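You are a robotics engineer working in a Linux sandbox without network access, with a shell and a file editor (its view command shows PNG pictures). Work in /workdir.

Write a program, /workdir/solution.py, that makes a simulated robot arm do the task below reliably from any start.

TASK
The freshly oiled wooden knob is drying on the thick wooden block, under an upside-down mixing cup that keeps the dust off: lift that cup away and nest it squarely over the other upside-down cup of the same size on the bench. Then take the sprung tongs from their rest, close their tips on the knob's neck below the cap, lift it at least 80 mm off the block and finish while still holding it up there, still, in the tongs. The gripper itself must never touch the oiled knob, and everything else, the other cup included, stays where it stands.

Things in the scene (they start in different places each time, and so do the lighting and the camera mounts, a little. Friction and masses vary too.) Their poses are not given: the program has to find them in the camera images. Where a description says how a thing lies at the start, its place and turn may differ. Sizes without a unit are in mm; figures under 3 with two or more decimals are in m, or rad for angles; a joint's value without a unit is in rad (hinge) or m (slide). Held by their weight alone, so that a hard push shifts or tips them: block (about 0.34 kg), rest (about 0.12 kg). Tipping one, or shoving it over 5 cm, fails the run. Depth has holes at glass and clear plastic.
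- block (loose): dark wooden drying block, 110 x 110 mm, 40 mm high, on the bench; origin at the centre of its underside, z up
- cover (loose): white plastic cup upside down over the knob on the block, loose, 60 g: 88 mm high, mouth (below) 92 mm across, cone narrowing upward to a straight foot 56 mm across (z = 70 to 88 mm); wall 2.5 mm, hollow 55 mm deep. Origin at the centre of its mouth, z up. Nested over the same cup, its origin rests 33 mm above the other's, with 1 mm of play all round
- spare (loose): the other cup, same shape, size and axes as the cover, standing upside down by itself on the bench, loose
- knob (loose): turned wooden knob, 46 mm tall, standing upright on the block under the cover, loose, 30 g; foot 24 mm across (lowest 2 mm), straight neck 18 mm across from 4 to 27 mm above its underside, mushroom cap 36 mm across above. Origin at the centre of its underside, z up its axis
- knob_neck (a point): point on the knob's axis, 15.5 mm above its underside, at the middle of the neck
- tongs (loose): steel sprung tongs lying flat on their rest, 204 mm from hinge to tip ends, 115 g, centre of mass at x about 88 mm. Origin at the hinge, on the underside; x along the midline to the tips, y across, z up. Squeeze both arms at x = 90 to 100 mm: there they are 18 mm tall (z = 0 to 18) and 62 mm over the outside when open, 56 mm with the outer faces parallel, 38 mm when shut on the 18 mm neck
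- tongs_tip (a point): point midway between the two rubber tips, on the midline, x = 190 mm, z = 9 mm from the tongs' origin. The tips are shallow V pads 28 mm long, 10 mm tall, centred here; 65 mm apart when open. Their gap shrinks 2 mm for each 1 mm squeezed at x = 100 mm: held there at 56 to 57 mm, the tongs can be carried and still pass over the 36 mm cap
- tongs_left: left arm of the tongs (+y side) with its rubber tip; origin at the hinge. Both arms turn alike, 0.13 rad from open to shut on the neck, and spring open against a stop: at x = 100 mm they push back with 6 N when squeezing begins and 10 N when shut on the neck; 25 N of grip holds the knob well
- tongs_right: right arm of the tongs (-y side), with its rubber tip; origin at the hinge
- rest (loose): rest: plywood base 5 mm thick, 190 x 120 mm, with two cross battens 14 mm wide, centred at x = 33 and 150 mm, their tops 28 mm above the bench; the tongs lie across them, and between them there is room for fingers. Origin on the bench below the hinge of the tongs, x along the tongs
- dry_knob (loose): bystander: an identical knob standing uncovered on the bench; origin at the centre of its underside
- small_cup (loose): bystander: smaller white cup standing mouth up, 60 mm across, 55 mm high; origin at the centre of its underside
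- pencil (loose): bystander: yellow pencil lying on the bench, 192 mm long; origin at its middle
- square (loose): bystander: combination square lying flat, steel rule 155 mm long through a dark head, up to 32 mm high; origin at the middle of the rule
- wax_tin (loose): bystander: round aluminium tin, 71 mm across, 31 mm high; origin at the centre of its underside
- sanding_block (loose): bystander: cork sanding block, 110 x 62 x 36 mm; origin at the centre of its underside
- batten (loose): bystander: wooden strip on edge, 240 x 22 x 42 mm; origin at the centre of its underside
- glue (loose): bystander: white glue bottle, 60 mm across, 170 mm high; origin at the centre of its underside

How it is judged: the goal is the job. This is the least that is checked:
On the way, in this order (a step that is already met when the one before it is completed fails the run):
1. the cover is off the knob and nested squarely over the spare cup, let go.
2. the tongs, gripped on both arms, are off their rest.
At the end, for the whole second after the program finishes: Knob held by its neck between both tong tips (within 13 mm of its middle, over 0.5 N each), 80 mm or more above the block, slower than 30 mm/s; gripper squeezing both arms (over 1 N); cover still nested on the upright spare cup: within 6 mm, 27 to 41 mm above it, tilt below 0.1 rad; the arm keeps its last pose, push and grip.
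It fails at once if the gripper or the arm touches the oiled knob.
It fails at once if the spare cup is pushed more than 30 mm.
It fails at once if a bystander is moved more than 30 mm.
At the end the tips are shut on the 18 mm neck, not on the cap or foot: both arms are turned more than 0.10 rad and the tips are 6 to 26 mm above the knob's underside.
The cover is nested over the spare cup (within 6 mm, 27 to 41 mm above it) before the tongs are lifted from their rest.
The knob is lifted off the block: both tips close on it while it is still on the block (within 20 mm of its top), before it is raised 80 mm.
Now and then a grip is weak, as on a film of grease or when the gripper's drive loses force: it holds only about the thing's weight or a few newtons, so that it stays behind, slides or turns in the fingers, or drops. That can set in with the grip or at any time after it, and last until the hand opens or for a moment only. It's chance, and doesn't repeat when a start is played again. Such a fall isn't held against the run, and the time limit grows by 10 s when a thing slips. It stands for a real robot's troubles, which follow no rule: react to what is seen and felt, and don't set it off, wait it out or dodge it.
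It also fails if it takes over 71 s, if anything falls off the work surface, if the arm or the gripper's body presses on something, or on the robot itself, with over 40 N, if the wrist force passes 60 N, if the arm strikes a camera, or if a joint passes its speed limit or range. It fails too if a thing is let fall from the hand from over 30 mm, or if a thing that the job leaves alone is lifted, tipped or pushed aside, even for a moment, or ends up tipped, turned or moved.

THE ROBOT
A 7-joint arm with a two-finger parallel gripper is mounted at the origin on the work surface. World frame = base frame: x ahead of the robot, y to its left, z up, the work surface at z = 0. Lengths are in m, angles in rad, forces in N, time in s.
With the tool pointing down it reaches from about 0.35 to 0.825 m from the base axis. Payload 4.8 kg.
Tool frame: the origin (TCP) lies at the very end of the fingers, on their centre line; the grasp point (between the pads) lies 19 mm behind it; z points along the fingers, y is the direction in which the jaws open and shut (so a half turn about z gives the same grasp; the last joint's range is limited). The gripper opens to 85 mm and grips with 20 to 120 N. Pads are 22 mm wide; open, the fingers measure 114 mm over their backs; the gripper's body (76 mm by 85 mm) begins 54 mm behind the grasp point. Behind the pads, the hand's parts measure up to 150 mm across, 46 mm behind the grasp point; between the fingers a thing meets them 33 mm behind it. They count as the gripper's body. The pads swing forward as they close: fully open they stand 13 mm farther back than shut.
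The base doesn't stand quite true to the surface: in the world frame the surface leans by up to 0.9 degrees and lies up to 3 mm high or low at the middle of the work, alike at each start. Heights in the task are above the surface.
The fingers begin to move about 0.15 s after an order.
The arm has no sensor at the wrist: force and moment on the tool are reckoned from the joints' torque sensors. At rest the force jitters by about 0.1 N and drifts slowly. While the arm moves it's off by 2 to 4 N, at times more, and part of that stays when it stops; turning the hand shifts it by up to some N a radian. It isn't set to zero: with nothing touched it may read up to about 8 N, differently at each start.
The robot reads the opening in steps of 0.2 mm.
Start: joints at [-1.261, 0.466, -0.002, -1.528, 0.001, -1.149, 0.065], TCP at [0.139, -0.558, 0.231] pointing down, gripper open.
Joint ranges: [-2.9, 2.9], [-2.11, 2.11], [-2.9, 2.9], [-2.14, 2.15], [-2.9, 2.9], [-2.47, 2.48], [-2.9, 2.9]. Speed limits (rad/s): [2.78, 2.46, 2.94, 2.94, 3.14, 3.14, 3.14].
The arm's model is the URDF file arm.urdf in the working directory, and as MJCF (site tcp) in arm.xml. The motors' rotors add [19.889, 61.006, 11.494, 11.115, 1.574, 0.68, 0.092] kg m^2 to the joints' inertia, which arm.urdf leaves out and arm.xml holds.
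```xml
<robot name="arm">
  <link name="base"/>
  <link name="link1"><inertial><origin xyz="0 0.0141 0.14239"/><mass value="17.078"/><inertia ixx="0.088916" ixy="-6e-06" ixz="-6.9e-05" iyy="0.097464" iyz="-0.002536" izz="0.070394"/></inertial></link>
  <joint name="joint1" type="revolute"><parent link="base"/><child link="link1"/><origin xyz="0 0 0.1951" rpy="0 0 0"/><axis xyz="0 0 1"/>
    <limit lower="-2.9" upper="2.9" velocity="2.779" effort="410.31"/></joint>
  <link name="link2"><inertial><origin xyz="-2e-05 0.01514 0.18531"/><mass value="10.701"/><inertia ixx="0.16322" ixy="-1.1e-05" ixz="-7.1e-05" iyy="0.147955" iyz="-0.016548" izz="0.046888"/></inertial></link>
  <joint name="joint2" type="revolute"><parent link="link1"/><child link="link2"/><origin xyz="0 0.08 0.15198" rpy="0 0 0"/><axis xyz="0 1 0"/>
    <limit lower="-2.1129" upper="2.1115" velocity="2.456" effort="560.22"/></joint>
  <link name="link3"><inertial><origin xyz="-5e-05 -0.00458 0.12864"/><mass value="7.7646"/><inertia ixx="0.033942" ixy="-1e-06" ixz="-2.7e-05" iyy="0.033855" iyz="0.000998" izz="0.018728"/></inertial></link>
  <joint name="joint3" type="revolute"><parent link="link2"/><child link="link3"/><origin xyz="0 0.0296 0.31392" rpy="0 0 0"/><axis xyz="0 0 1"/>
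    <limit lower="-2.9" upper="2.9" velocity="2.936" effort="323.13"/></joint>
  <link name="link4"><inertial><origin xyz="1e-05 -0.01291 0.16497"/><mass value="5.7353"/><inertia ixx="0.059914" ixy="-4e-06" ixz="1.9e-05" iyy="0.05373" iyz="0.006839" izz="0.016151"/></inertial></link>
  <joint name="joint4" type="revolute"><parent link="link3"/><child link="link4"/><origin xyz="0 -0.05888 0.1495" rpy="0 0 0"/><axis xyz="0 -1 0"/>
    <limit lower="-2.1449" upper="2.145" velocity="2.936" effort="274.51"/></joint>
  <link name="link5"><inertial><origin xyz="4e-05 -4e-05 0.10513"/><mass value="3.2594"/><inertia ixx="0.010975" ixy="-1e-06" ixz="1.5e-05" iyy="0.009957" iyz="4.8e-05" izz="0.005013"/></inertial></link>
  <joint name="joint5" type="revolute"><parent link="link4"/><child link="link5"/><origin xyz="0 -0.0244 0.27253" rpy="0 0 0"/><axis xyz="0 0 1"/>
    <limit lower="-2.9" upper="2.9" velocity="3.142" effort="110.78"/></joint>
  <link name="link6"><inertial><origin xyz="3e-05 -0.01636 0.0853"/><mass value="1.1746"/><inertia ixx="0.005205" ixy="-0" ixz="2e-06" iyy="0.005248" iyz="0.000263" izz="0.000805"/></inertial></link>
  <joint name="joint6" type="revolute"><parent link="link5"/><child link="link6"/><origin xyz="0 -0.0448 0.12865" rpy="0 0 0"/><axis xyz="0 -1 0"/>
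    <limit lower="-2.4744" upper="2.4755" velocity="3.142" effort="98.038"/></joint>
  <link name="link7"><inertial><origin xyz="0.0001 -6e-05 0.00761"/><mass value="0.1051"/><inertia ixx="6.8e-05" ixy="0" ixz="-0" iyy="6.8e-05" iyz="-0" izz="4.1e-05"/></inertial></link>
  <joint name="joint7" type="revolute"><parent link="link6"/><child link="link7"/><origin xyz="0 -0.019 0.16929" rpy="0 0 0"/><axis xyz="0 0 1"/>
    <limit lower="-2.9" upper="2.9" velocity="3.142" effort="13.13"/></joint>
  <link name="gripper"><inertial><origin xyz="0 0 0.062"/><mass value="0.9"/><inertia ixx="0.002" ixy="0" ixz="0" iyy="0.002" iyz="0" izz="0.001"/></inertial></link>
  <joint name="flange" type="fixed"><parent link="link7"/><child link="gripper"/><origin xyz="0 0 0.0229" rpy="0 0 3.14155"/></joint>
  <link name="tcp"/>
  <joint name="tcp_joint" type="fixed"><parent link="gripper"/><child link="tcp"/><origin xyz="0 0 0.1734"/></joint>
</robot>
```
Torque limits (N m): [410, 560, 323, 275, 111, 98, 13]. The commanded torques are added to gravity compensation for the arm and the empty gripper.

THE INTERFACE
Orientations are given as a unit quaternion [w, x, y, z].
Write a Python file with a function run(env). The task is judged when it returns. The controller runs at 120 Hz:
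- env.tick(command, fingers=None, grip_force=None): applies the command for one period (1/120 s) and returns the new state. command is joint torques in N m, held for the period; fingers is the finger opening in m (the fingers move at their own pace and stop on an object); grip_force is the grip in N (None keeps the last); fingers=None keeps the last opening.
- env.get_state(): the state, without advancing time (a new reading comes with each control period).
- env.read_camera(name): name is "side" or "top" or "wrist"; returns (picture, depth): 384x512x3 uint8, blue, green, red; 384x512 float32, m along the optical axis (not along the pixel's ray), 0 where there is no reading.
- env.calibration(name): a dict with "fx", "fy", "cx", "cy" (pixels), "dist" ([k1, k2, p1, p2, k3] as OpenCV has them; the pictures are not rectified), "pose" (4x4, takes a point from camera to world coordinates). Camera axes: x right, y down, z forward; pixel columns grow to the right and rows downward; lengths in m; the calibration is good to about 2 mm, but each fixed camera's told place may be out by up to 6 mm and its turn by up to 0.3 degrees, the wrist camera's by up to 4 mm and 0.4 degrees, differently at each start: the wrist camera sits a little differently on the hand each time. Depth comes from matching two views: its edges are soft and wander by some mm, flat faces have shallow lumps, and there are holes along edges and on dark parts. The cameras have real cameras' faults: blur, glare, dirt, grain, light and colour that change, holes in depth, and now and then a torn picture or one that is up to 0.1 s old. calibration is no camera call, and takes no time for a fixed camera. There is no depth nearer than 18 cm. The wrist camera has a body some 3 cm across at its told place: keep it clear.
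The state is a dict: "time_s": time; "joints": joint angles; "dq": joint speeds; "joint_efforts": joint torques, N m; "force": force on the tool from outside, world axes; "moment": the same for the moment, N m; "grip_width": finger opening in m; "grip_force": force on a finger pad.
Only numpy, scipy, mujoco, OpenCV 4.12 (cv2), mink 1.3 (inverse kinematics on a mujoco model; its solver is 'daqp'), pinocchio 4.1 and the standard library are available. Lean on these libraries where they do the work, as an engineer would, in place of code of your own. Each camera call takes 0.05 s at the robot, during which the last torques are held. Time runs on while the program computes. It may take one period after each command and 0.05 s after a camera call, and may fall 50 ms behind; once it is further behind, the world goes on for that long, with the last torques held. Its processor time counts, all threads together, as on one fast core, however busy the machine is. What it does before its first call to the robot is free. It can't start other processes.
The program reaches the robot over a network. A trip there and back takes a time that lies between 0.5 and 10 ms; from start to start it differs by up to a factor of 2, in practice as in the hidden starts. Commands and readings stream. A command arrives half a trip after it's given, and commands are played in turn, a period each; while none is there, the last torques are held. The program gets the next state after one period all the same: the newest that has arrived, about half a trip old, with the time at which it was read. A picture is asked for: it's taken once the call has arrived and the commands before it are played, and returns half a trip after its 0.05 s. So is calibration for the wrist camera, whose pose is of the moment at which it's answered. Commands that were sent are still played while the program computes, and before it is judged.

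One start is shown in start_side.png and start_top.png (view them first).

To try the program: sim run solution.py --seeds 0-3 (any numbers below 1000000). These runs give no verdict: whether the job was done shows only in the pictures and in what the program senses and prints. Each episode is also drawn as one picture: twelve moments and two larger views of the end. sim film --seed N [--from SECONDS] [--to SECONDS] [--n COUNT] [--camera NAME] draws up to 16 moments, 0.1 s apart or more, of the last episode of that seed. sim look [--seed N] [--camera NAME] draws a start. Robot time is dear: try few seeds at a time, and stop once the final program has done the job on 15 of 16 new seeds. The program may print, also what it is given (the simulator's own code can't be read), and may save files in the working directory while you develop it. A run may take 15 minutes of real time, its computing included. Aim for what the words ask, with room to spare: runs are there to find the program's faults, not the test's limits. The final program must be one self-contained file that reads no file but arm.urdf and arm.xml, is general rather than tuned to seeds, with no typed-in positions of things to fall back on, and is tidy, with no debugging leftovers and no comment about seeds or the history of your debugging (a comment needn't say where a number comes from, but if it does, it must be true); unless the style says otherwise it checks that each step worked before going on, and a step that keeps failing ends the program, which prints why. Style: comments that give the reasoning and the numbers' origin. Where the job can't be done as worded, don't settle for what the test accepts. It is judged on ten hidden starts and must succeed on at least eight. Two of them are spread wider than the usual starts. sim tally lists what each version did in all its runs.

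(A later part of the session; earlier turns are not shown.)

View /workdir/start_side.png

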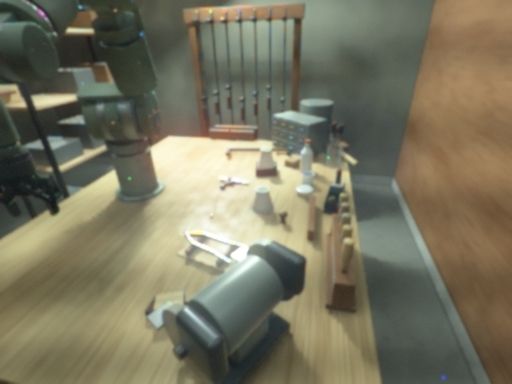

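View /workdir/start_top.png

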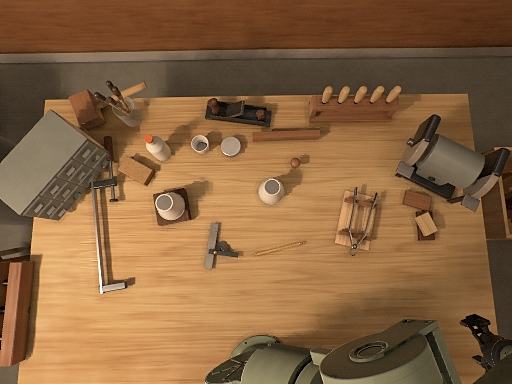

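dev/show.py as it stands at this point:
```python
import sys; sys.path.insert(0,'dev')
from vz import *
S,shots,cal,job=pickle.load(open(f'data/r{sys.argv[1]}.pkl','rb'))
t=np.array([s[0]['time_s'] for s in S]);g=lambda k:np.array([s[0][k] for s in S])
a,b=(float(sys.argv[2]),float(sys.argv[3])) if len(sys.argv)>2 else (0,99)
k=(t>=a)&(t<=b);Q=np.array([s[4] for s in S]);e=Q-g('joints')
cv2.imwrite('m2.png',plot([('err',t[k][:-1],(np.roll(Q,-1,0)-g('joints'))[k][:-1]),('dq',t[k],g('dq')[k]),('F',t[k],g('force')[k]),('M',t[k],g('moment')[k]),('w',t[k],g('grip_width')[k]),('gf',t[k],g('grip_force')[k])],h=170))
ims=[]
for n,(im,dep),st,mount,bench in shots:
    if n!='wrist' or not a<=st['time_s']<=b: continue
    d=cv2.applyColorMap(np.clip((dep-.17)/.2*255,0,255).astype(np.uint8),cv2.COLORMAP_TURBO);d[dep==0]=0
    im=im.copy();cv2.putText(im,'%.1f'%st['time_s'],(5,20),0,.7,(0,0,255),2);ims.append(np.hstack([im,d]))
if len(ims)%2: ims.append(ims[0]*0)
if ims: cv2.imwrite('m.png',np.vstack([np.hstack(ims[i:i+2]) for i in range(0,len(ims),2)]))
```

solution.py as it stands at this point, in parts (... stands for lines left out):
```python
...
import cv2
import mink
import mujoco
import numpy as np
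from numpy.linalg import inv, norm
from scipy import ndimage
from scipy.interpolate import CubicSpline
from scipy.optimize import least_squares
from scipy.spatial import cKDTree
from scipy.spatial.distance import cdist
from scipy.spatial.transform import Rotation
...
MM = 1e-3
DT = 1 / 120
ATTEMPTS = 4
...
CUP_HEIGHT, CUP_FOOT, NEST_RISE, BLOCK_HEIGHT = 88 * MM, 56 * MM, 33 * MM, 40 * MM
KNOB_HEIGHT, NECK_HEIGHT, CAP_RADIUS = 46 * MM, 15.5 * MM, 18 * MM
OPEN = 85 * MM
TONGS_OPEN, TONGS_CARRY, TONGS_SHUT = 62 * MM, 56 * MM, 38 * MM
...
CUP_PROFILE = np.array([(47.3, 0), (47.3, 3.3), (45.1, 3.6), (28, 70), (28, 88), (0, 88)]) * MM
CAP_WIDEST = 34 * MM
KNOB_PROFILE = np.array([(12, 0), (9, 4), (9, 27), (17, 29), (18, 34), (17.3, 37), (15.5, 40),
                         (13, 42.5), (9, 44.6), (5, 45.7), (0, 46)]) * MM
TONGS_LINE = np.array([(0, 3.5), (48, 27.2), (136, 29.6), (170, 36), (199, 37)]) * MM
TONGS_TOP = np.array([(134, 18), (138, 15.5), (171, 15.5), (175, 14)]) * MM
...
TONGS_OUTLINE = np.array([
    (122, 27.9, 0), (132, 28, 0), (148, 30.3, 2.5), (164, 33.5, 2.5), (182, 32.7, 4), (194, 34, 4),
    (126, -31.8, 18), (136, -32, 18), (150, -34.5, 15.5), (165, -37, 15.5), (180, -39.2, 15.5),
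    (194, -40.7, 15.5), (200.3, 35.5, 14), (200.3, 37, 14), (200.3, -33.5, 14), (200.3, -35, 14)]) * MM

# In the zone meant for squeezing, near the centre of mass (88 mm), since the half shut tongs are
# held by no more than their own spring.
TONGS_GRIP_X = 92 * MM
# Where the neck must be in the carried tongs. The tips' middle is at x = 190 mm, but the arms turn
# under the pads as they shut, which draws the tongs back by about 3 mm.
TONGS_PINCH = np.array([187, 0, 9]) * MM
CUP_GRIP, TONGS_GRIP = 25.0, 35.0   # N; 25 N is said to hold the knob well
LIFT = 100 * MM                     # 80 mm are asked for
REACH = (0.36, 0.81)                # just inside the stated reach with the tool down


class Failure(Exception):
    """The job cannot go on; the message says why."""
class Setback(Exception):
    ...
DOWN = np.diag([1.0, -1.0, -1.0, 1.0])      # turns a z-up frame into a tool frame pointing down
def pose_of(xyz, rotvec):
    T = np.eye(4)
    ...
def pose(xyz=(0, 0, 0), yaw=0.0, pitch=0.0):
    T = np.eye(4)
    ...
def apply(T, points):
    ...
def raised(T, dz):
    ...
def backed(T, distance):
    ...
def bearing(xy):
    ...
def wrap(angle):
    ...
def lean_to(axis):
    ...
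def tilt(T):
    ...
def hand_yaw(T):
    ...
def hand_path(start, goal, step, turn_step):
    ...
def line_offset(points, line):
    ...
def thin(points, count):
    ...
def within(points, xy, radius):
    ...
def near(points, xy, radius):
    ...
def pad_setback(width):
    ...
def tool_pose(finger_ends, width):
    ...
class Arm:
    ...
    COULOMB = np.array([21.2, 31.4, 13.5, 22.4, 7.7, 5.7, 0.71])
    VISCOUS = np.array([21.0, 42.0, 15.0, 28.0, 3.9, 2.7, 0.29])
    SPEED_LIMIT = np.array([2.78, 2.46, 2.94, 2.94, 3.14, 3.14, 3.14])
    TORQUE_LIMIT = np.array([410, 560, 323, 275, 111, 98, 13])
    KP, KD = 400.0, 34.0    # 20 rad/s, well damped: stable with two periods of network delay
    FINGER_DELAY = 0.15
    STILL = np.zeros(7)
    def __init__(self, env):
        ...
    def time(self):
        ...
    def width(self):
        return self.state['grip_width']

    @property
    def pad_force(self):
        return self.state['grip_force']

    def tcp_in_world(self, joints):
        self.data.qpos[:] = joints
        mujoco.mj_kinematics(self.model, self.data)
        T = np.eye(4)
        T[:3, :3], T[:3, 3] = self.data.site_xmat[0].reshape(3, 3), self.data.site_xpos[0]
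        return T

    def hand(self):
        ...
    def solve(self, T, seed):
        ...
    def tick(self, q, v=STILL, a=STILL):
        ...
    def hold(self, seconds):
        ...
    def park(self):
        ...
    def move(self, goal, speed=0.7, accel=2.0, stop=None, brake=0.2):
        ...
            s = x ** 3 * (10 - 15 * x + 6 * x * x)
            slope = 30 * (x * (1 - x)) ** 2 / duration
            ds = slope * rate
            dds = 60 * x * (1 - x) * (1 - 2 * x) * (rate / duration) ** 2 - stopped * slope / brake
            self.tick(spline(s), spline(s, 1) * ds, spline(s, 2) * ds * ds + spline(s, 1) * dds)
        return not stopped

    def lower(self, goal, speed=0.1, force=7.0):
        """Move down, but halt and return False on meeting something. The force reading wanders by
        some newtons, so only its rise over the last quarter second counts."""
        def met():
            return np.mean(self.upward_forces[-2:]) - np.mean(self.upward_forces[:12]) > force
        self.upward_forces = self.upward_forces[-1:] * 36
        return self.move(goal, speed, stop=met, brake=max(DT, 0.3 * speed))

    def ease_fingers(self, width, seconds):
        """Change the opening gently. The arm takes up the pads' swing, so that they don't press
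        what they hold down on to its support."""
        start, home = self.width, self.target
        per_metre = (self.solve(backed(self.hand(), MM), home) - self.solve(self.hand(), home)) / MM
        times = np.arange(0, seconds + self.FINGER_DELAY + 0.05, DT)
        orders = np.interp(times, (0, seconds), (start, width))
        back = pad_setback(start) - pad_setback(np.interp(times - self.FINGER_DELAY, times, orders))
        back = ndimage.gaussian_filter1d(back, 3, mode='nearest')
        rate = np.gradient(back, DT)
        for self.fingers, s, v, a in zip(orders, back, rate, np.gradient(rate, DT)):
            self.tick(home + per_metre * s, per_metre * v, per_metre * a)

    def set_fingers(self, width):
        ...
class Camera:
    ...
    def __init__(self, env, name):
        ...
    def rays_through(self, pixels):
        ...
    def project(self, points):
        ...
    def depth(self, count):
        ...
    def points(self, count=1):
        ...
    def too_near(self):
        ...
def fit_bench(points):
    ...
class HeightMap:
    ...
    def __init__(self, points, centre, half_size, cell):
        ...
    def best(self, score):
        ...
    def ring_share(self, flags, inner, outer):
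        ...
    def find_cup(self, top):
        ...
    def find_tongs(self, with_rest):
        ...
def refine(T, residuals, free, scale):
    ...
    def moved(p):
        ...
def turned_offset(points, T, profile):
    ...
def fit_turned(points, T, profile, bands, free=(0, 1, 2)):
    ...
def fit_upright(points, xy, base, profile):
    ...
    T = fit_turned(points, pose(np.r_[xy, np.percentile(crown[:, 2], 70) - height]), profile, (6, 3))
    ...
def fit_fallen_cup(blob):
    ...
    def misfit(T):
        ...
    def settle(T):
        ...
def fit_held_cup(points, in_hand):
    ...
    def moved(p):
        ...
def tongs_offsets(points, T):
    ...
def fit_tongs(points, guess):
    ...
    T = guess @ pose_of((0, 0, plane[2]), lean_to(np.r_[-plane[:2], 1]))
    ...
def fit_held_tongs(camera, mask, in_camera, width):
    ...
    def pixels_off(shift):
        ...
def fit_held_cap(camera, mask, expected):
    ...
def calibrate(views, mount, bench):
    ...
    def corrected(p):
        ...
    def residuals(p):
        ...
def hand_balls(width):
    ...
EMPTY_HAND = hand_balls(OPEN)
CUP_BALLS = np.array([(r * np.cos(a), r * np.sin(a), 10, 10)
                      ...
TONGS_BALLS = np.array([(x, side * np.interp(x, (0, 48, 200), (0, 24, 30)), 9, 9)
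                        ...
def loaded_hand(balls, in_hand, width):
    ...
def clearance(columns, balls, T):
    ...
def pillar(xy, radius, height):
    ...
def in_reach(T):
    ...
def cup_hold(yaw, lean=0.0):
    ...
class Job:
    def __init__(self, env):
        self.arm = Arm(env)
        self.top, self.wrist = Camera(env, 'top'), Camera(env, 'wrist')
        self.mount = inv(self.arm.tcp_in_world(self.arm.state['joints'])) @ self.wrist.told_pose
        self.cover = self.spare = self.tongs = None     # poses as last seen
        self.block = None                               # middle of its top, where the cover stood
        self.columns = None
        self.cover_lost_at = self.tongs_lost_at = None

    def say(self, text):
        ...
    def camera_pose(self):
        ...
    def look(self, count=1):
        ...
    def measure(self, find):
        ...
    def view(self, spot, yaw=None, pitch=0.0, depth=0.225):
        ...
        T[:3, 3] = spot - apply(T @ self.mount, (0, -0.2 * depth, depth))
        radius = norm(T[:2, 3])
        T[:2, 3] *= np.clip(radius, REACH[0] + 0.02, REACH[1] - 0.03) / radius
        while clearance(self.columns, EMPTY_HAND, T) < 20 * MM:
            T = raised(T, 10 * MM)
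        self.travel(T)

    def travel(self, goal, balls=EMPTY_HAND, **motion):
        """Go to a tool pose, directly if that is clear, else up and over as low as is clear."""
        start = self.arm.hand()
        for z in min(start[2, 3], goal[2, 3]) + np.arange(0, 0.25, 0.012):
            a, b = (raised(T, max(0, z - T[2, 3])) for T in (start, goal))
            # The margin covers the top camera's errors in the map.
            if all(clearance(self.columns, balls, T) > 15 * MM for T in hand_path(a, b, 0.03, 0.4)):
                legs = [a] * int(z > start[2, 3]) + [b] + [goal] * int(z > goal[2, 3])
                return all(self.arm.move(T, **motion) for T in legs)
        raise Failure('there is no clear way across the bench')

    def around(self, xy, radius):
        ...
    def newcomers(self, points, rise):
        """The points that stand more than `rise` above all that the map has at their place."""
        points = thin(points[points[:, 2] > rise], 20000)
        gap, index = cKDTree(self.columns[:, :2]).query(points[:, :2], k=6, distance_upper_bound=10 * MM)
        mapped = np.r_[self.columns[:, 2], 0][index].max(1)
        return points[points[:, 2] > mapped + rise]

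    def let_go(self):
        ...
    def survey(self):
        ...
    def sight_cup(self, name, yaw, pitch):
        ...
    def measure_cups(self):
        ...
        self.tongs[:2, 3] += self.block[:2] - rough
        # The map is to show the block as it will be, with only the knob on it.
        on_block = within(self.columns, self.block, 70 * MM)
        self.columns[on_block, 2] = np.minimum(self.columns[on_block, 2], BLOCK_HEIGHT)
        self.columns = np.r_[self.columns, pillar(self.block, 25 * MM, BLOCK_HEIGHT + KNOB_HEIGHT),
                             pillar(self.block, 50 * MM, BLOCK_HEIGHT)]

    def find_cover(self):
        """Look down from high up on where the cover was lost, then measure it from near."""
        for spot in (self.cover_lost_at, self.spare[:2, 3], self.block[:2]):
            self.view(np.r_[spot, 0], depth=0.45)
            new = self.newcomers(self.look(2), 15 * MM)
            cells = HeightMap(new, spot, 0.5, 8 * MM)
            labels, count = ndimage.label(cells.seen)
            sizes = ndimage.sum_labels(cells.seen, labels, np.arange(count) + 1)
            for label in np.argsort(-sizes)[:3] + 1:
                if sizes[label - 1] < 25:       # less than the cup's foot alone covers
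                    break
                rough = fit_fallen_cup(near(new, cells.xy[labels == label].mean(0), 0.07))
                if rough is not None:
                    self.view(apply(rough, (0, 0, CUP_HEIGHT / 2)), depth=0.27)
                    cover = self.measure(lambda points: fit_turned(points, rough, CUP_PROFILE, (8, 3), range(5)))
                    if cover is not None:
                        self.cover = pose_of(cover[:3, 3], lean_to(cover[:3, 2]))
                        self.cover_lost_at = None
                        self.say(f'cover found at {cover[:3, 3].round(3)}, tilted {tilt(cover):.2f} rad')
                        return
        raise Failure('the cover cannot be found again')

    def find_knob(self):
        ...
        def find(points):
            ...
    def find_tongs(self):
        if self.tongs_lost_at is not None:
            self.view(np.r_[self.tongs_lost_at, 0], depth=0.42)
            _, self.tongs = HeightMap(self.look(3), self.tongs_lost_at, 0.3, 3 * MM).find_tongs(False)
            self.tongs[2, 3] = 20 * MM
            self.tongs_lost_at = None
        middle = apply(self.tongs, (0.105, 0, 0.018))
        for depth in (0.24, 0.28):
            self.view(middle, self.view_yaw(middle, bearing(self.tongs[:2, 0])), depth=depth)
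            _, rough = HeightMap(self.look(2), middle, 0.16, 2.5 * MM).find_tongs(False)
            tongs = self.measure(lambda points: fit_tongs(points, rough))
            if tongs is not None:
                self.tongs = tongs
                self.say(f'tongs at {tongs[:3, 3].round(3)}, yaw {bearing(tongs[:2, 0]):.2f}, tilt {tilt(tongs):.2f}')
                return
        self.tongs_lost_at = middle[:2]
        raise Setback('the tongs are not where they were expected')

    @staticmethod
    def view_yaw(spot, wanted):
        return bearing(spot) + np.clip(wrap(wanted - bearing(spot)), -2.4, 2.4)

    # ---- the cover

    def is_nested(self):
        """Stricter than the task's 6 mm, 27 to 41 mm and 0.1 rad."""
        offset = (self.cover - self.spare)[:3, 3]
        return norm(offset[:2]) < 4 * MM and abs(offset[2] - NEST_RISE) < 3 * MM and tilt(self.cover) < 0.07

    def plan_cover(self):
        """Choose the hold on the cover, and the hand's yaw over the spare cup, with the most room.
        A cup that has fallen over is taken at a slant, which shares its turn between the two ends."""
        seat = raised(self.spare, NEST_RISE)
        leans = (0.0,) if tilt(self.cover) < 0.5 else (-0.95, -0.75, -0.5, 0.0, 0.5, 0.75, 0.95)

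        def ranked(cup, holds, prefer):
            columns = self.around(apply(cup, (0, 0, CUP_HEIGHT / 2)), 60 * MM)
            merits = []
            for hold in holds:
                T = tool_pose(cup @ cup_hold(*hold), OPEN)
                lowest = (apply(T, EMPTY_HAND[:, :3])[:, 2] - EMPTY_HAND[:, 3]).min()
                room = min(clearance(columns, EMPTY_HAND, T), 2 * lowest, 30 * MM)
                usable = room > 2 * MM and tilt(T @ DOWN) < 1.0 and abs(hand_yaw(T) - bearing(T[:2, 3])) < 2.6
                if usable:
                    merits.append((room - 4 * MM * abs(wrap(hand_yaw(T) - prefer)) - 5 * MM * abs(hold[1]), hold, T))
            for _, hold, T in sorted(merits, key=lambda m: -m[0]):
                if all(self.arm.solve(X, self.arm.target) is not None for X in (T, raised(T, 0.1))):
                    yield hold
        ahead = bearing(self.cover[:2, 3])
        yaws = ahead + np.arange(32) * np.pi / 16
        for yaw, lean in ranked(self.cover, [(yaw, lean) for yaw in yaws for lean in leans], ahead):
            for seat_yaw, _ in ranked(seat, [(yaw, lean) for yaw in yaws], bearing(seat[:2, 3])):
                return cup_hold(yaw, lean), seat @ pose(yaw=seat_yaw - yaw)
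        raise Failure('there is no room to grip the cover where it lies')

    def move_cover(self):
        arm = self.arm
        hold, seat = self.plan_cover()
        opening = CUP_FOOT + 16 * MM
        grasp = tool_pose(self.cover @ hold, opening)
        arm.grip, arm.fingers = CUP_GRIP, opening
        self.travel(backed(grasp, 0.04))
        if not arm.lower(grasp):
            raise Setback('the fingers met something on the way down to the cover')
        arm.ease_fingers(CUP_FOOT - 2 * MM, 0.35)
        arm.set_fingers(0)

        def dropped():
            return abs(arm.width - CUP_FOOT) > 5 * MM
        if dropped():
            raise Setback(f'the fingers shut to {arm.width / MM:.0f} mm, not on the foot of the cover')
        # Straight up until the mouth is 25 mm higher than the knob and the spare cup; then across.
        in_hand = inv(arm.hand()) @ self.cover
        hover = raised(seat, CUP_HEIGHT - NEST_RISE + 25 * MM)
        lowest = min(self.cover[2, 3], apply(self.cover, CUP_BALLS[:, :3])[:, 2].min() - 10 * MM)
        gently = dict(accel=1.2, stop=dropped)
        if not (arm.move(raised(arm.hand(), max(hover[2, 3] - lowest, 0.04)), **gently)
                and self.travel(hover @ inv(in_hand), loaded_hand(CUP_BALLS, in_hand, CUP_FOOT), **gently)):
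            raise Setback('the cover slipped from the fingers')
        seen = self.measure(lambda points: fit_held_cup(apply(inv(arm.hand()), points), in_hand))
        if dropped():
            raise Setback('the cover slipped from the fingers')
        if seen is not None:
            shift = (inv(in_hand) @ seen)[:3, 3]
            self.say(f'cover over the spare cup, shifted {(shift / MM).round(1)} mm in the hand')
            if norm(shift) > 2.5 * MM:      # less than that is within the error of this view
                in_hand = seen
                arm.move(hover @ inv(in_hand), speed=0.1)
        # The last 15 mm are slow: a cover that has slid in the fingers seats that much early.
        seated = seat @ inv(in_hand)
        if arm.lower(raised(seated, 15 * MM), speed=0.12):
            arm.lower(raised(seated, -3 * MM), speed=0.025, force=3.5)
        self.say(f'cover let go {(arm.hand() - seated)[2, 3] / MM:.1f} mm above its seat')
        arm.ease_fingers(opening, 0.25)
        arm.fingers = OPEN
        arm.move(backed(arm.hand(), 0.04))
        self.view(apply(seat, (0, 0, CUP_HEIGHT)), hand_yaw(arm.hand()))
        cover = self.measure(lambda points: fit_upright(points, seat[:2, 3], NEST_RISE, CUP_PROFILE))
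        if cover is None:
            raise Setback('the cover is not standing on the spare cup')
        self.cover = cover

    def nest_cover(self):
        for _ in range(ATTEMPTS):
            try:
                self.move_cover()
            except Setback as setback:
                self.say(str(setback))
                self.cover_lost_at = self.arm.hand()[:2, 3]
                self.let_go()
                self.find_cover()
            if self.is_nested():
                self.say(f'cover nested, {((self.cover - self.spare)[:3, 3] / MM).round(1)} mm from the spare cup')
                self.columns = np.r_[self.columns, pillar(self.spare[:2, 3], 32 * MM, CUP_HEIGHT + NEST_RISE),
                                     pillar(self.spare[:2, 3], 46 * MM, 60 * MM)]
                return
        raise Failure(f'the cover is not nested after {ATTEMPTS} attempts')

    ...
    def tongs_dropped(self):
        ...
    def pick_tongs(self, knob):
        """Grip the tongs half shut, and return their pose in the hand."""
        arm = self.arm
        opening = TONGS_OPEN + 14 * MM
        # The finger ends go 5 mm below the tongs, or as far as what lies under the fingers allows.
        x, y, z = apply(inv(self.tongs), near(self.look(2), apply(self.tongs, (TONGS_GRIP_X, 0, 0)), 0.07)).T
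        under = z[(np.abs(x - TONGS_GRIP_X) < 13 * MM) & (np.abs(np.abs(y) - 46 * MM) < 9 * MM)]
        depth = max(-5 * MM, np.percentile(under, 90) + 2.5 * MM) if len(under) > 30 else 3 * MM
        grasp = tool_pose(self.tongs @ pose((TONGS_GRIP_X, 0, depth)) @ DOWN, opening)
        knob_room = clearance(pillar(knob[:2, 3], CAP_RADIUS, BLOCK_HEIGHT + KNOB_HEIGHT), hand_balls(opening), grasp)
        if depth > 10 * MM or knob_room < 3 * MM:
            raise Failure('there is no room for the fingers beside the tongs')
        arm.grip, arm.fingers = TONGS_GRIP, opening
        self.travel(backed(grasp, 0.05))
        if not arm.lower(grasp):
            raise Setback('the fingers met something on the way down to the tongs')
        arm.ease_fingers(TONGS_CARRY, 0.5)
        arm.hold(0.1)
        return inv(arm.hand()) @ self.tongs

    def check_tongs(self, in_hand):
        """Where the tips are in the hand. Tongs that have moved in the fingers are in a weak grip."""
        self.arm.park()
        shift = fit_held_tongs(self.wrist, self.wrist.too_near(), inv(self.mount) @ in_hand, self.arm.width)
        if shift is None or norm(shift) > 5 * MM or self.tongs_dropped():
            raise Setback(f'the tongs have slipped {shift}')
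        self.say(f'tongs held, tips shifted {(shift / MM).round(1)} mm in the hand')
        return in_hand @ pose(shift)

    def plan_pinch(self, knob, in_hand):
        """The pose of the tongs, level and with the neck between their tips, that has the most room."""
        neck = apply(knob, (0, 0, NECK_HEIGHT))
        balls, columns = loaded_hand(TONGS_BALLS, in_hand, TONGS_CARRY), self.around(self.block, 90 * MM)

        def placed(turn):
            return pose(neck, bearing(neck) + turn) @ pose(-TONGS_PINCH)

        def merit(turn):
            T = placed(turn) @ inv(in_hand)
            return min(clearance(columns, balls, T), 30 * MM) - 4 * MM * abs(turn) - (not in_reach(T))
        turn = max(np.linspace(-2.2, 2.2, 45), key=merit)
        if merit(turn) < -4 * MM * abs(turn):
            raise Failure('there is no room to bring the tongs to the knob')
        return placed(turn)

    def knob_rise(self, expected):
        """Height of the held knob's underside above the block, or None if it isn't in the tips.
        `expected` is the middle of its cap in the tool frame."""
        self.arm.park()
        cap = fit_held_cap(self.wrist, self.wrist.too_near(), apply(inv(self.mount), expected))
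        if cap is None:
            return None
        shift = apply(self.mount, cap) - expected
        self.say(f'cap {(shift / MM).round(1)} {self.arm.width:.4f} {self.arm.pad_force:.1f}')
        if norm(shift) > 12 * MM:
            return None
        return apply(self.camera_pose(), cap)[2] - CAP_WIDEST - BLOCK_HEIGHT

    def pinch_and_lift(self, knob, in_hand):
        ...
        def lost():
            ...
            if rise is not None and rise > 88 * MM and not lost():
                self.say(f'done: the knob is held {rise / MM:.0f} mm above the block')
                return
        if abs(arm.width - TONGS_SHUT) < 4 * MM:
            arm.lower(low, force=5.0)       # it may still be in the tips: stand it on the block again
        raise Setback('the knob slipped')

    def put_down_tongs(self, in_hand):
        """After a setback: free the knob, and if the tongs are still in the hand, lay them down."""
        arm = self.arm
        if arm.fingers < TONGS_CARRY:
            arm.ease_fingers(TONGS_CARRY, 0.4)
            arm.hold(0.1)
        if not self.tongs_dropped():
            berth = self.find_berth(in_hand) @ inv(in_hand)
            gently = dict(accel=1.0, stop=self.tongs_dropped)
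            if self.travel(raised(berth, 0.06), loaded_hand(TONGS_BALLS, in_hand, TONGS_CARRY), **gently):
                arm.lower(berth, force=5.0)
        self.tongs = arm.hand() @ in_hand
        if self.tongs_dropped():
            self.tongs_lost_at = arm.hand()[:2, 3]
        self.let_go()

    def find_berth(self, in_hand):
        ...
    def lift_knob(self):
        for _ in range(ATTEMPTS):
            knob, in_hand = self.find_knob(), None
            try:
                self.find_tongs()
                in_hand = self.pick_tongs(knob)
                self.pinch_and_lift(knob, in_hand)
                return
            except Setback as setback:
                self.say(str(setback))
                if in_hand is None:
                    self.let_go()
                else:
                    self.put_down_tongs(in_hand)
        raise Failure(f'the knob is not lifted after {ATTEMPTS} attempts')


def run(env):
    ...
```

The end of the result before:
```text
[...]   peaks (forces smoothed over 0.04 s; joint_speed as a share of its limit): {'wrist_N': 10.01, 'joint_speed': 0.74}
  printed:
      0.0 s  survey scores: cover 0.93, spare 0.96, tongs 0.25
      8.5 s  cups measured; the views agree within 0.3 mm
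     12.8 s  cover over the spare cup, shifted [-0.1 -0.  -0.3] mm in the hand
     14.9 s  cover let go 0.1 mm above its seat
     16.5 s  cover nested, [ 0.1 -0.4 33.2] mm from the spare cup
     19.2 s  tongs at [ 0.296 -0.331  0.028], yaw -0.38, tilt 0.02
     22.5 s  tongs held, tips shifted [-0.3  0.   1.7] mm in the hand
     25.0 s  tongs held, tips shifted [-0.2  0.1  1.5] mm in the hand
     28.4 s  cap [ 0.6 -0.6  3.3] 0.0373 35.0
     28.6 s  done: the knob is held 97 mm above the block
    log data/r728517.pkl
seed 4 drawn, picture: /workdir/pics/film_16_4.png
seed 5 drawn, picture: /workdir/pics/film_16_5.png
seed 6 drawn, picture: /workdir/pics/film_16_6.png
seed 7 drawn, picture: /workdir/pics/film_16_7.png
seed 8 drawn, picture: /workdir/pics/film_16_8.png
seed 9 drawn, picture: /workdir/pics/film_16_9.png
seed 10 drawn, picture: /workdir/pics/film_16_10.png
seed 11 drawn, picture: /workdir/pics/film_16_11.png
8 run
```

```bash
cd /workdir; python dev/show.py 011794 8.5 16
```

View /workdir/m2.png

View /workdir/pics/film_16_5.png

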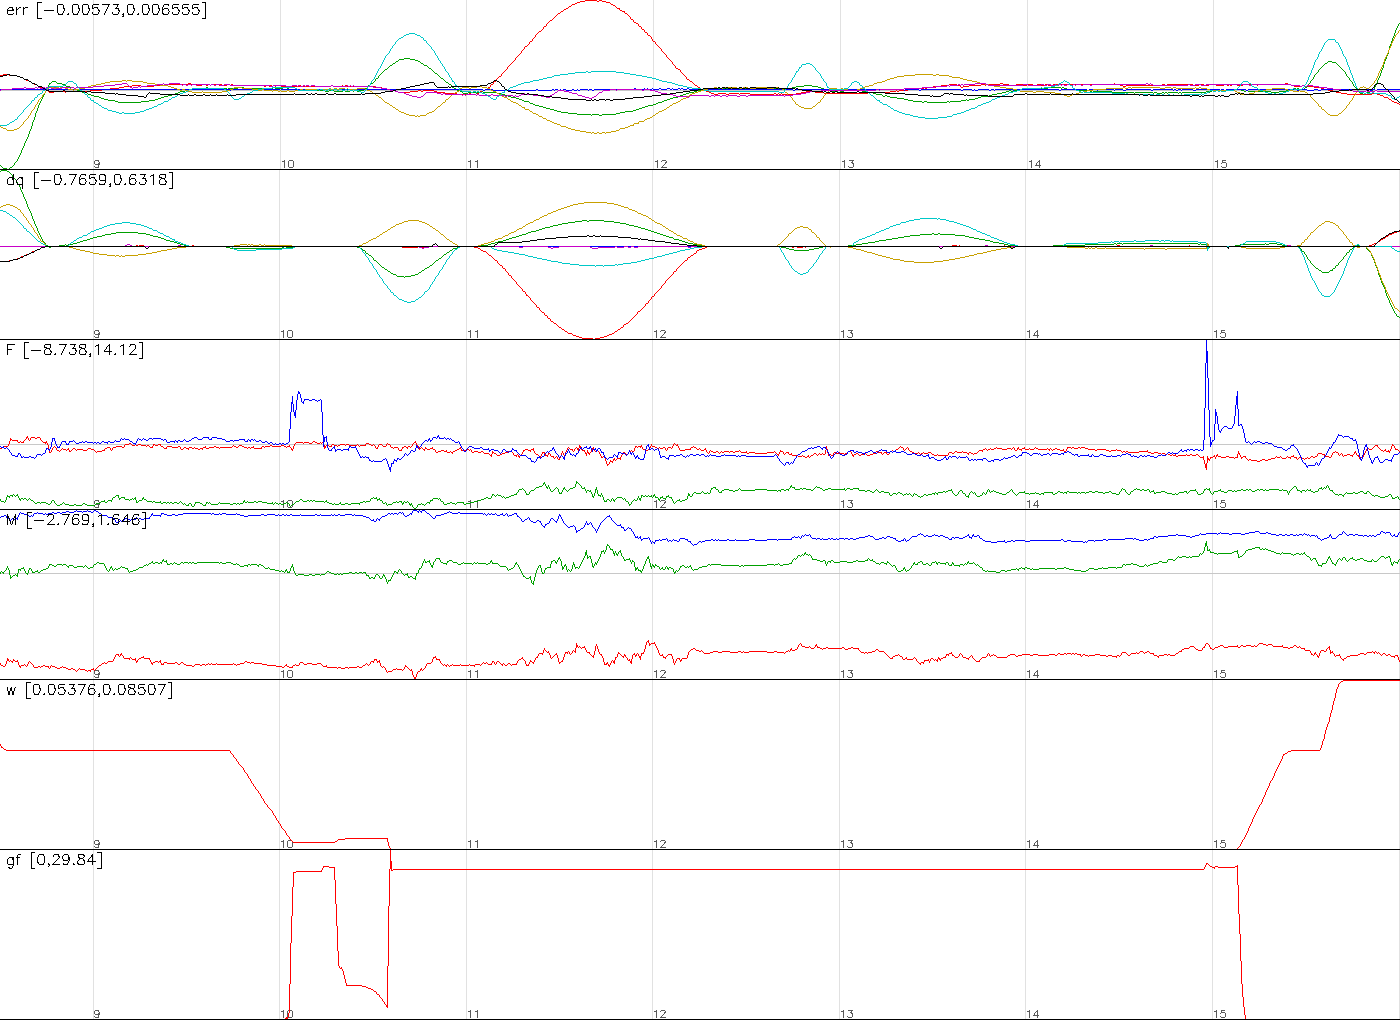

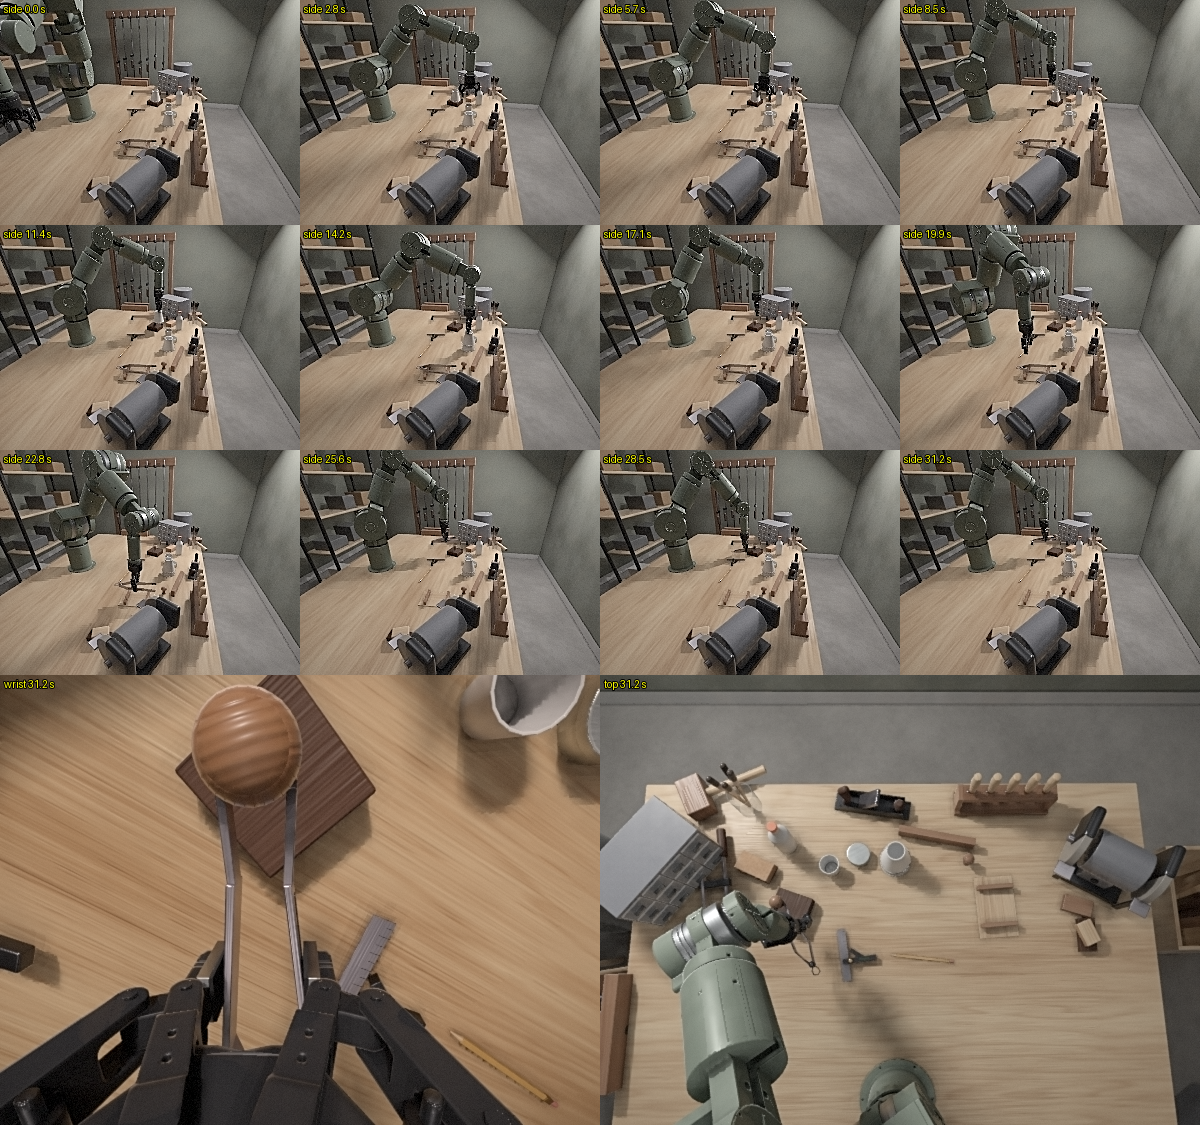

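```bash
cd /workdir; python - <<'E'
s=open('solution.py').read()
def rep(a,b):
    global s
    assert s.count(a)==1,(s.count(a),a)
    s=s.replace(a,b)
def between(a,b,new):
    global s
    i=s.index(a);j=s.index(b,i);s=s[:i]+new+s[j:]
between("    def lower(self, goal","    def ease_fingers",'''    def lower(self, goal, speed=0.1, force=7.0, stop=None):
        """Move down, but halt and return False on meeting something. The force reading wanders by
        some newtons, so only its rise over the last quarter second counts."""
        def met():
            rise = np.mean(self.upward_forces[-2:]) - np.mean(self.upward_forces[:12])
            return rise > force or (stop and stop())
        self.upward_forces = self.upward_forces[-1:] * 36
        return self.move(goal, speed, stop=met, brake=max(DT, 0.3 * speed))

''')
rep('''    def tcp_in_world(self''','''    def grip_is_weak(self):
        return self.pad_force < 0.5 * self.grip

    def tcp_in_world(self''')
rep('''    def travel(self, goal, balls=EMPTY_HAND, **motion):''','''    def travel(self, goal, balls=EMPTY_HAND, also=np.empty((0, 3)), **motion):''')
rep('''as low as is clear."""
        start = self.arm.hand()
''','''as low as is clear.
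        `also` are obstacles that the map doesn't have."""
        start, columns = self.arm.hand(), np.r_[self.columns, also]
''')
rep("if all(clearance(self.columns, balls, T) > 15 * MM","if all(clearance(columns, balls, T) > 15 * MM")
rep("        self.cover_lost_at = self.tongs_lost_at = None","        self.tongs_lost_at = None")
rep('''    def find_cover(self):
        """Look down from high up on where the cover was lost, then measure it from near."""
        for spot in (self.cover_lost_at,''','''    def find_cover(self, lost_at):
        """Look down from high up on where the cover was lost, then measure it from near."""
        for spot in (lost_at,''')
rep("                        self.cover_lost_at = None\n","")
rep("gap, index = cKD","_, index = cKD")
between("    def is_nested","    def plan_cover",'''    def is_nested(self):
        """With its mouth around the spare cup, the cover can stand level at this height only if it
        is nested. The limits are stricter than the task's 27 to 41 mm and 0.1 rad."""
        offset = (self.cover - self.spare)[:3, 3]
        return norm(offset[:2]) < 25 * MM and abs(offset[2] - NEST_RISE) < 3 * MM and tilt(self.cover) < 0.07

    def recheck_spare(self):
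        """A cover that fell near the spare cup may have shifted it."""
        if norm((self.cover - self.spare)[:2, 3]) < 0.2 and norm(self.cover[:2, 3] - self.block[:2]) > 0.02:
            self.view(apply(self.spare, (0, 0, CUP_HEIGHT)), depth=0.27)
            spare = self.measure(lambda points: fit_upright(points, self.spare[:2, 3], 0, CUP_PROFILE))
            if spare is not None:
                self.spare = spare

''')
between("    def move_cover","    def nest_cover",'''    def cover_dropped(self):
        return abs(self.arm.width - CUP_FOOT) > 5 * MM

    def pick_cover(self, hold):
        """Grip the cover and lift it to CARRY_HEIGHT; return its pose in the hand."""
        arm = self.arm
        grasp = tool_pose(self.cover @ hold, CUP_OPENING)
        arm.grip, arm.fingers = CUP_GRIP, CUP_OPENING
        body = apply(self.cover, np.r_[pillar((0, 0), 46 * MM, 0), pillar((0, 0), CUP_FOOT / 2, CUP_HEIGHT)])
        self.travel(backed(grasp, 0.04), also=body)
        if not arm.lower(grasp):
            raise Setback('the fingers met something on the way down to the cover')
        arm.ease_fingers(CUP_FOOT - 2 * MM, 0.35)
        arm.set_fingers(0)
        gripped = arm.hand()

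        def failing():
            return self.cover_dropped() or arm.grip_is_weak()
        if not failing():
            if arm.move(raised(gripped, max(CARRY_HEIGHT - body[:, 2].min(), 0.04)), accel=1.2, stop=failing):
                return inv(gripped) @ self.cover
            if not self.cover_dropped():
                arm.lower(gripped, speed=0.06, force=4.0, stop=self.cover_dropped)
        raise Setback(f'the grip on the cover failed ({arm.width / MM:.0f} mm, {arm.pad_force:.0f} N)')

    def place_cover(self, seat, in_hand):
        arm = self.arm
        hover = raised(seat, CARRY_HEIGHT - NEST_RISE)
        if not self.travel(hover @ inv(in_hand), loaded_hand(CUP_BALLS, in_hand, CUP_FOOT), accel=1.2,
                           stop=self.cover_dropped):
            raise Setback('the cover fell from the fingers')
        seen = self.measure(lambda points: fit_held_cup(apply(inv(arm.hand()), points), in_hand))
        if self.cover_dropped():
            raise Setback('the cover fell from the fingers')
        shift = 0.0 if seen is None else norm((seen - in_hand)[:3, 3])
        if shift > 2 * MM:      # less is within the error of this view
            self.say(f'the cover has slid {shift / MM:.0f} mm in the fingers; allowing for it')
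            in_hand = seen
            arm.move(hover @ inv(in_hand), speed=0.1)
        # The last 15 mm are slow: a cover that slides in the fingers now seats up to that much early.
        seated = seat @ inv(in_hand)
        if arm.lower(raised(seated, 15 * MM), speed=0.12, stop=self.cover_dropped):
            arm.lower(raised(seated, -3 * MM), speed=0.025, force=3.5, stop=self.cover_dropped)
        if self.cover_dropped():
            raise Setback('the cover fell from the fingers')
        arm.ease_fingers(CUP_OPENING, 0.25)
        arm.fingers = OPEN
        arm.move(backed(arm.hand(), 0.04))
        self.view(apply(seat, (0, 0, CUP_HEIGHT)), hand_yaw(arm.hand()))
        cover = self.measure(lambda points: fit_upright(points, seat[:2, 3], NEST_RISE, CUP_PROFILE))
        if cover is None:
            raise Setback('the cover is not standing on the spare cup')
        self.cover = cover

''')
rep('''                self.move_cover()
''','''                hold, seat = self.plan_cover()
                self.place_cover(seat, self.pick_cover(hold))
''')
rep('''                self.cover_lost_at = self.arm.hand()[:2, 3]
                self.let_go()
                self.find_cover()
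''','''                self.let_go()
                self.find_cover(self.arm.hand()[:2, 3])
''')
rep('''                return
        raise Failure(f'the cover is not nested''','''                return
            self.recheck_spare()
        raise Failure(f'the cover is not nested''')
rep('''CUP_GRIP, TONGS_GRIP =''','''CUP_OPENING, TONGS_OPENING = CUP_FOOT + 16 * MM, TONGS_OPEN + 14 * MM    # for the way down
CARRY_HEIGHT = 113 * MM             # of the cover's mouth: 25 mm over the spare cup, 27 over the knob
CUP_GRIP, TONGS_GRIP =''')
rep("        opening = TONGS_OPEN + 14 * MM\n","")
rep("""@ DOWN, opening)
        knob_room = clearance(pillar(knob[:2, 3], CAP_RADIUS, BLOCK_HEIGHT + KNOB_HEIGHT), hand_balls(opening), grasp)
        if depth > 10 * MM or knob_room < 3 * MM:""","""@ DOWN, TONGS_OPENING)
        oiled = pillar(knob[:2, 3], CAP_RADIUS, BLOCK_HEIGHT + KNOB_HEIGHT)
        if depth > 10 * MM or clearance(oiled, hand_balls(TONGS_OPENING), grasp) < 3 * MM:""")
rep("TONGS_GRIP, opening","TONGS_GRIP, TONGS_OPENING")
between("    def check_tongs","    def plan_pinch",'''    def check_tongs(self, in_hand):
        """The pose in the hand that puts the tips where they are seen. Tongs that have moved in the
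        fingers are in a weak grip, and are not trusted with the knob."""
        for rise in (0, 0.05):      # the outline is spoilt by anything else near the camera
            if self.tongs_dropped():
                break
            if rise:
                self.arm.move(raised(self.arm.hand(), rise), accel=1.0)
            self.arm.park()
            shift = fit_held_tongs(self.wrist, self.wrist.too_near(), inv(self.mount) @ in_hand, self.arm.width)
            if shift is not None:
                if norm(shift) > 5 * MM:
                    break
                return in_hand @ pose(shift)
        raise Setback('the tongs have slipped in the fingers')

''')
between("    def knob_rise","    def put_down_tongs",'''    def carry_tongs(self, knob, in_hand):
        """Take the tongs to the knob and lower their tips on either side of its neck."""
        arm = self.arm
        gently = dict(accel=1.0, stop=self.tongs_dropped)
        pinch = self.plan_pinch(knob, in_hand)
        # For their outline to show, the tips must be about 55 mm above whatever is under them: first
        # the rest, then the knob.
        if not arm.move(raised(arm.hand(), max(0.065, 0.095 - self.tongs[2, 3])), **gently):
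            raise Setback('the tongs fell from the fingers')
        self.check_tongs(in_hand)
        balls = loaded_hand(TONGS_BALLS, in_hand, TONGS_CARRY)
        if not self.travel(raised(pinch, 0.09) @ inv(in_hand), balls, **gently):
            raise Setback('the tongs fell from the fingers')
        goal = pinch @ inv(self.check_tongs(in_hand))
        if not arm.lower(goal, speed=0.15, force=5.0, stop=self.tongs_dropped):
            raise Setback('the tongs did not get down over the knob')

    def off_neck(self):
        """On the cap the fingers would stand about 8 mm wider, and on nothing 8 mm narrower."""
        return abs(self.arm.width - TONGS_SHUT) > 3.5 * MM

    def see_cap(self, gripped):
        """Middle of the held knob's cap in the tool frame, or None. It is looked for where it was
        when `gripped`, and then where it would be if the tongs had sagged in the fingers."""
        self.arm.park()
        mask = self.wrist.too_near()
        for sag in (0, 0.2, 0.4, 0.6):
            expected = apply(inv(self.mount) @ pose(pitch=-sag), gripped)
            cap = fit_held_cap(self.wrist, mask, expected)
            if cap is not None and norm(cap - expected) < 20 * MM:
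                return apply(self.mount, cap)
        return None

    def pinch_and_lift(self, knob):
        arm = self.arm
        arm.ease_fingers(TONGS_SHUT - MM, 0.5)
        arm.set_fingers(0)

        def failing():
            return self.off_neck() or arm.grip_is_weak()
        if failing():
            raise Setback(f'the tongs are not shut on the neck ({arm.width / MM:.0f} mm, {arm.pad_force:.0f} N)')
        low, rise = arm.hand(), 0.0
        cap = apply(inv(low) @ knob, (0, 0, CAP_WIDEST))
        # If the tongs have sagged but hold again, the knob is raised by what is missing and looked
        # at once more.
        for _ in range(3):
            if not arm.move(raised(arm.hand(), max(LIFT - rise, 0)), accel=0.8, stop=failing):
                break
            before, cap = cap, self.see_cap(cap)
            arm.hold(3 * DT)
            if cap is None or failing():
                break
            rise = apply(arm.hand(), cap)[2] - CAP_WIDEST - BLOCK_HEIGHT
            if rise > LIFT - 10 * MM and norm(cap - before) < 8 * MM:
                self.say(f'done: the knob is held {rise / MM:.0f} mm above the block')
                return
        if not self.off_neck():     # it is still in the tips: stand it on the block again
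            arm.lower(low, force=5.0, stop=self.off_neck)
        raise Setback('the knob slipped')

''')
rep("                self.pinch_and_lift(knob, in_hand)\n","                self.carry_tongs(knob, in_hand)\n                self.pinch_and_lift(knob)\n")
open('solution.py','w').write(s)
E
cat > dev/fault.py <<'E'

_tick=_Rec.tick
def _ftick(s,c,f=None,g=None):
    st=s.last; t=st['time_s']
    if not hasattr(s,'fs'): s.fs=dict(F=list(FAULTS),t0=None,w=None)
    z=s.fs
    if z['F']:
        what,delay,dur,extra=z['F'][0]
        a=_job[0].arm
        cond={'cover':a.grip==CUP_GRIP and st['grip_force']>15,'tongs':a.grip==TONGS_GRIP and st['grip_force']>4,'knob':a.grip==TONGS_GRIP and st['grip_force']>30}[what]
        if z['t0'] is None and cond: z['t0']=t
        if z['t0'] is not None and t>z['t0']+delay:
            if z['w'] is None: z['w']=st['grip_width']+extra; print('   FAULT',what,round(t,2),a.hand()[:3,3].round(3))
            if t<z['t0']+delay+dur: f=z['w']
            else: z['F'].pop(0); z['t0']=z['w']=None
    return _tick(s,c,f,g)
_Rec.tick=_ftick
E
cat > dev/gf.sh <<'E'
cd /workdir; (cat solution.py dev/rec.py; echo "FAULTS=$2"; cat dev/fault.py) > dev/faulty.py; sim run dev/faulty.py --seeds $1
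E
bash dev/gf.sh 0 "[('cover',1.45,.25,.006),('tongs',2.2,.25,.012)]"; bash dev/gf.sh 2 "[('cover',0.45,.25,.006),('knob',0.35,.25,.016)]"
```

```text
seed 0: ran (29.63 s, 0.58 s of it while the program computed)
  peaks (forces smoothed over 0.04 s; joint_speed as a share of its limit): {'wrist_N': 5.44, 'joint_speed': 0.74}
  printed:
      0.0 s  survey scores: cover 0.96, spare 0.96, tongs 0.30
      8.7 s  cups measured; the views agree within 0.2 mm
       FAULT cover 11.97 [0.522 0.208 0.181]
     12.7 s  the cover fell from the fingers
     15.9 s  cover found at [0.51  0.299 0.044], tilted 1.77 rad
     28.0 s  stopped: the arm cannot reach [0.473 0.372 0.129]
    log data/r757030.pkl
seed 0 drawn, picture: /workdir/pics/film_17_0.png
1 run
seed 2: stopped at 41.14 s: the program stopped with an error, or used up its computing time (41.14 s, 0.64 s of it while the program computed)
  peaks (forces smoothed over 0.04 s; joint_speed as a share of its limit): {'wrist_N': 9.24, 'joint_speed': 0.75}
  printed:
    Traceback (most recent call last):
      File "/workdir/dev/faulty.py", line 1184, in run
        pickle.dump((r.states,r.shots,r.cal,{k:v for k,v in vars(_job[0]).items() if isinstance(v,np.ndarray)}),open(name,'wb'))
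        ~~~~~~~~~~~^^^^^^^^^^^^^^^^^^^^^^^^^^^^^^^^^^^^^^^^^^^^^^^^^^^^^^^^^^^^^^^^^^^^^^^^^^^^^^^^^^^^^^^^^^^^^^^^^^^^^^^^^^^^^
    OSError: [Errno 27] File too large
      0.0 s  survey scores: cover 0.93, spare 0.95, tongs 0.27
      8.8 s  cups measured; the views agree within 0.2 mm
       FAULT cover 11.12 [ 0.6   -0.037  0.112]
     11.6 s  the grip on the cover failed (47 mm, 0 N)
     16.8 s  cover found at [ 0.588 -0.023  0.039], tilted 0.00 rad
     25.0 s  cover nested, [ 0.2 -0.4 33. ] mm from the spare cup
     27.8 s  tongs at [ 0.382 -0.277  0.027], yaw -0.29, tilt 0.02
       FAULT knob 35.33 [ 0.505 -0.029  0.052]
     35.7 s  the knob slipped
     40.9 s  stopped: the knob is not standing on the block
    log data/r171085.pkl
seed 2 drawn, picture: /workdir/pics/film_18_2.png
1 run
```

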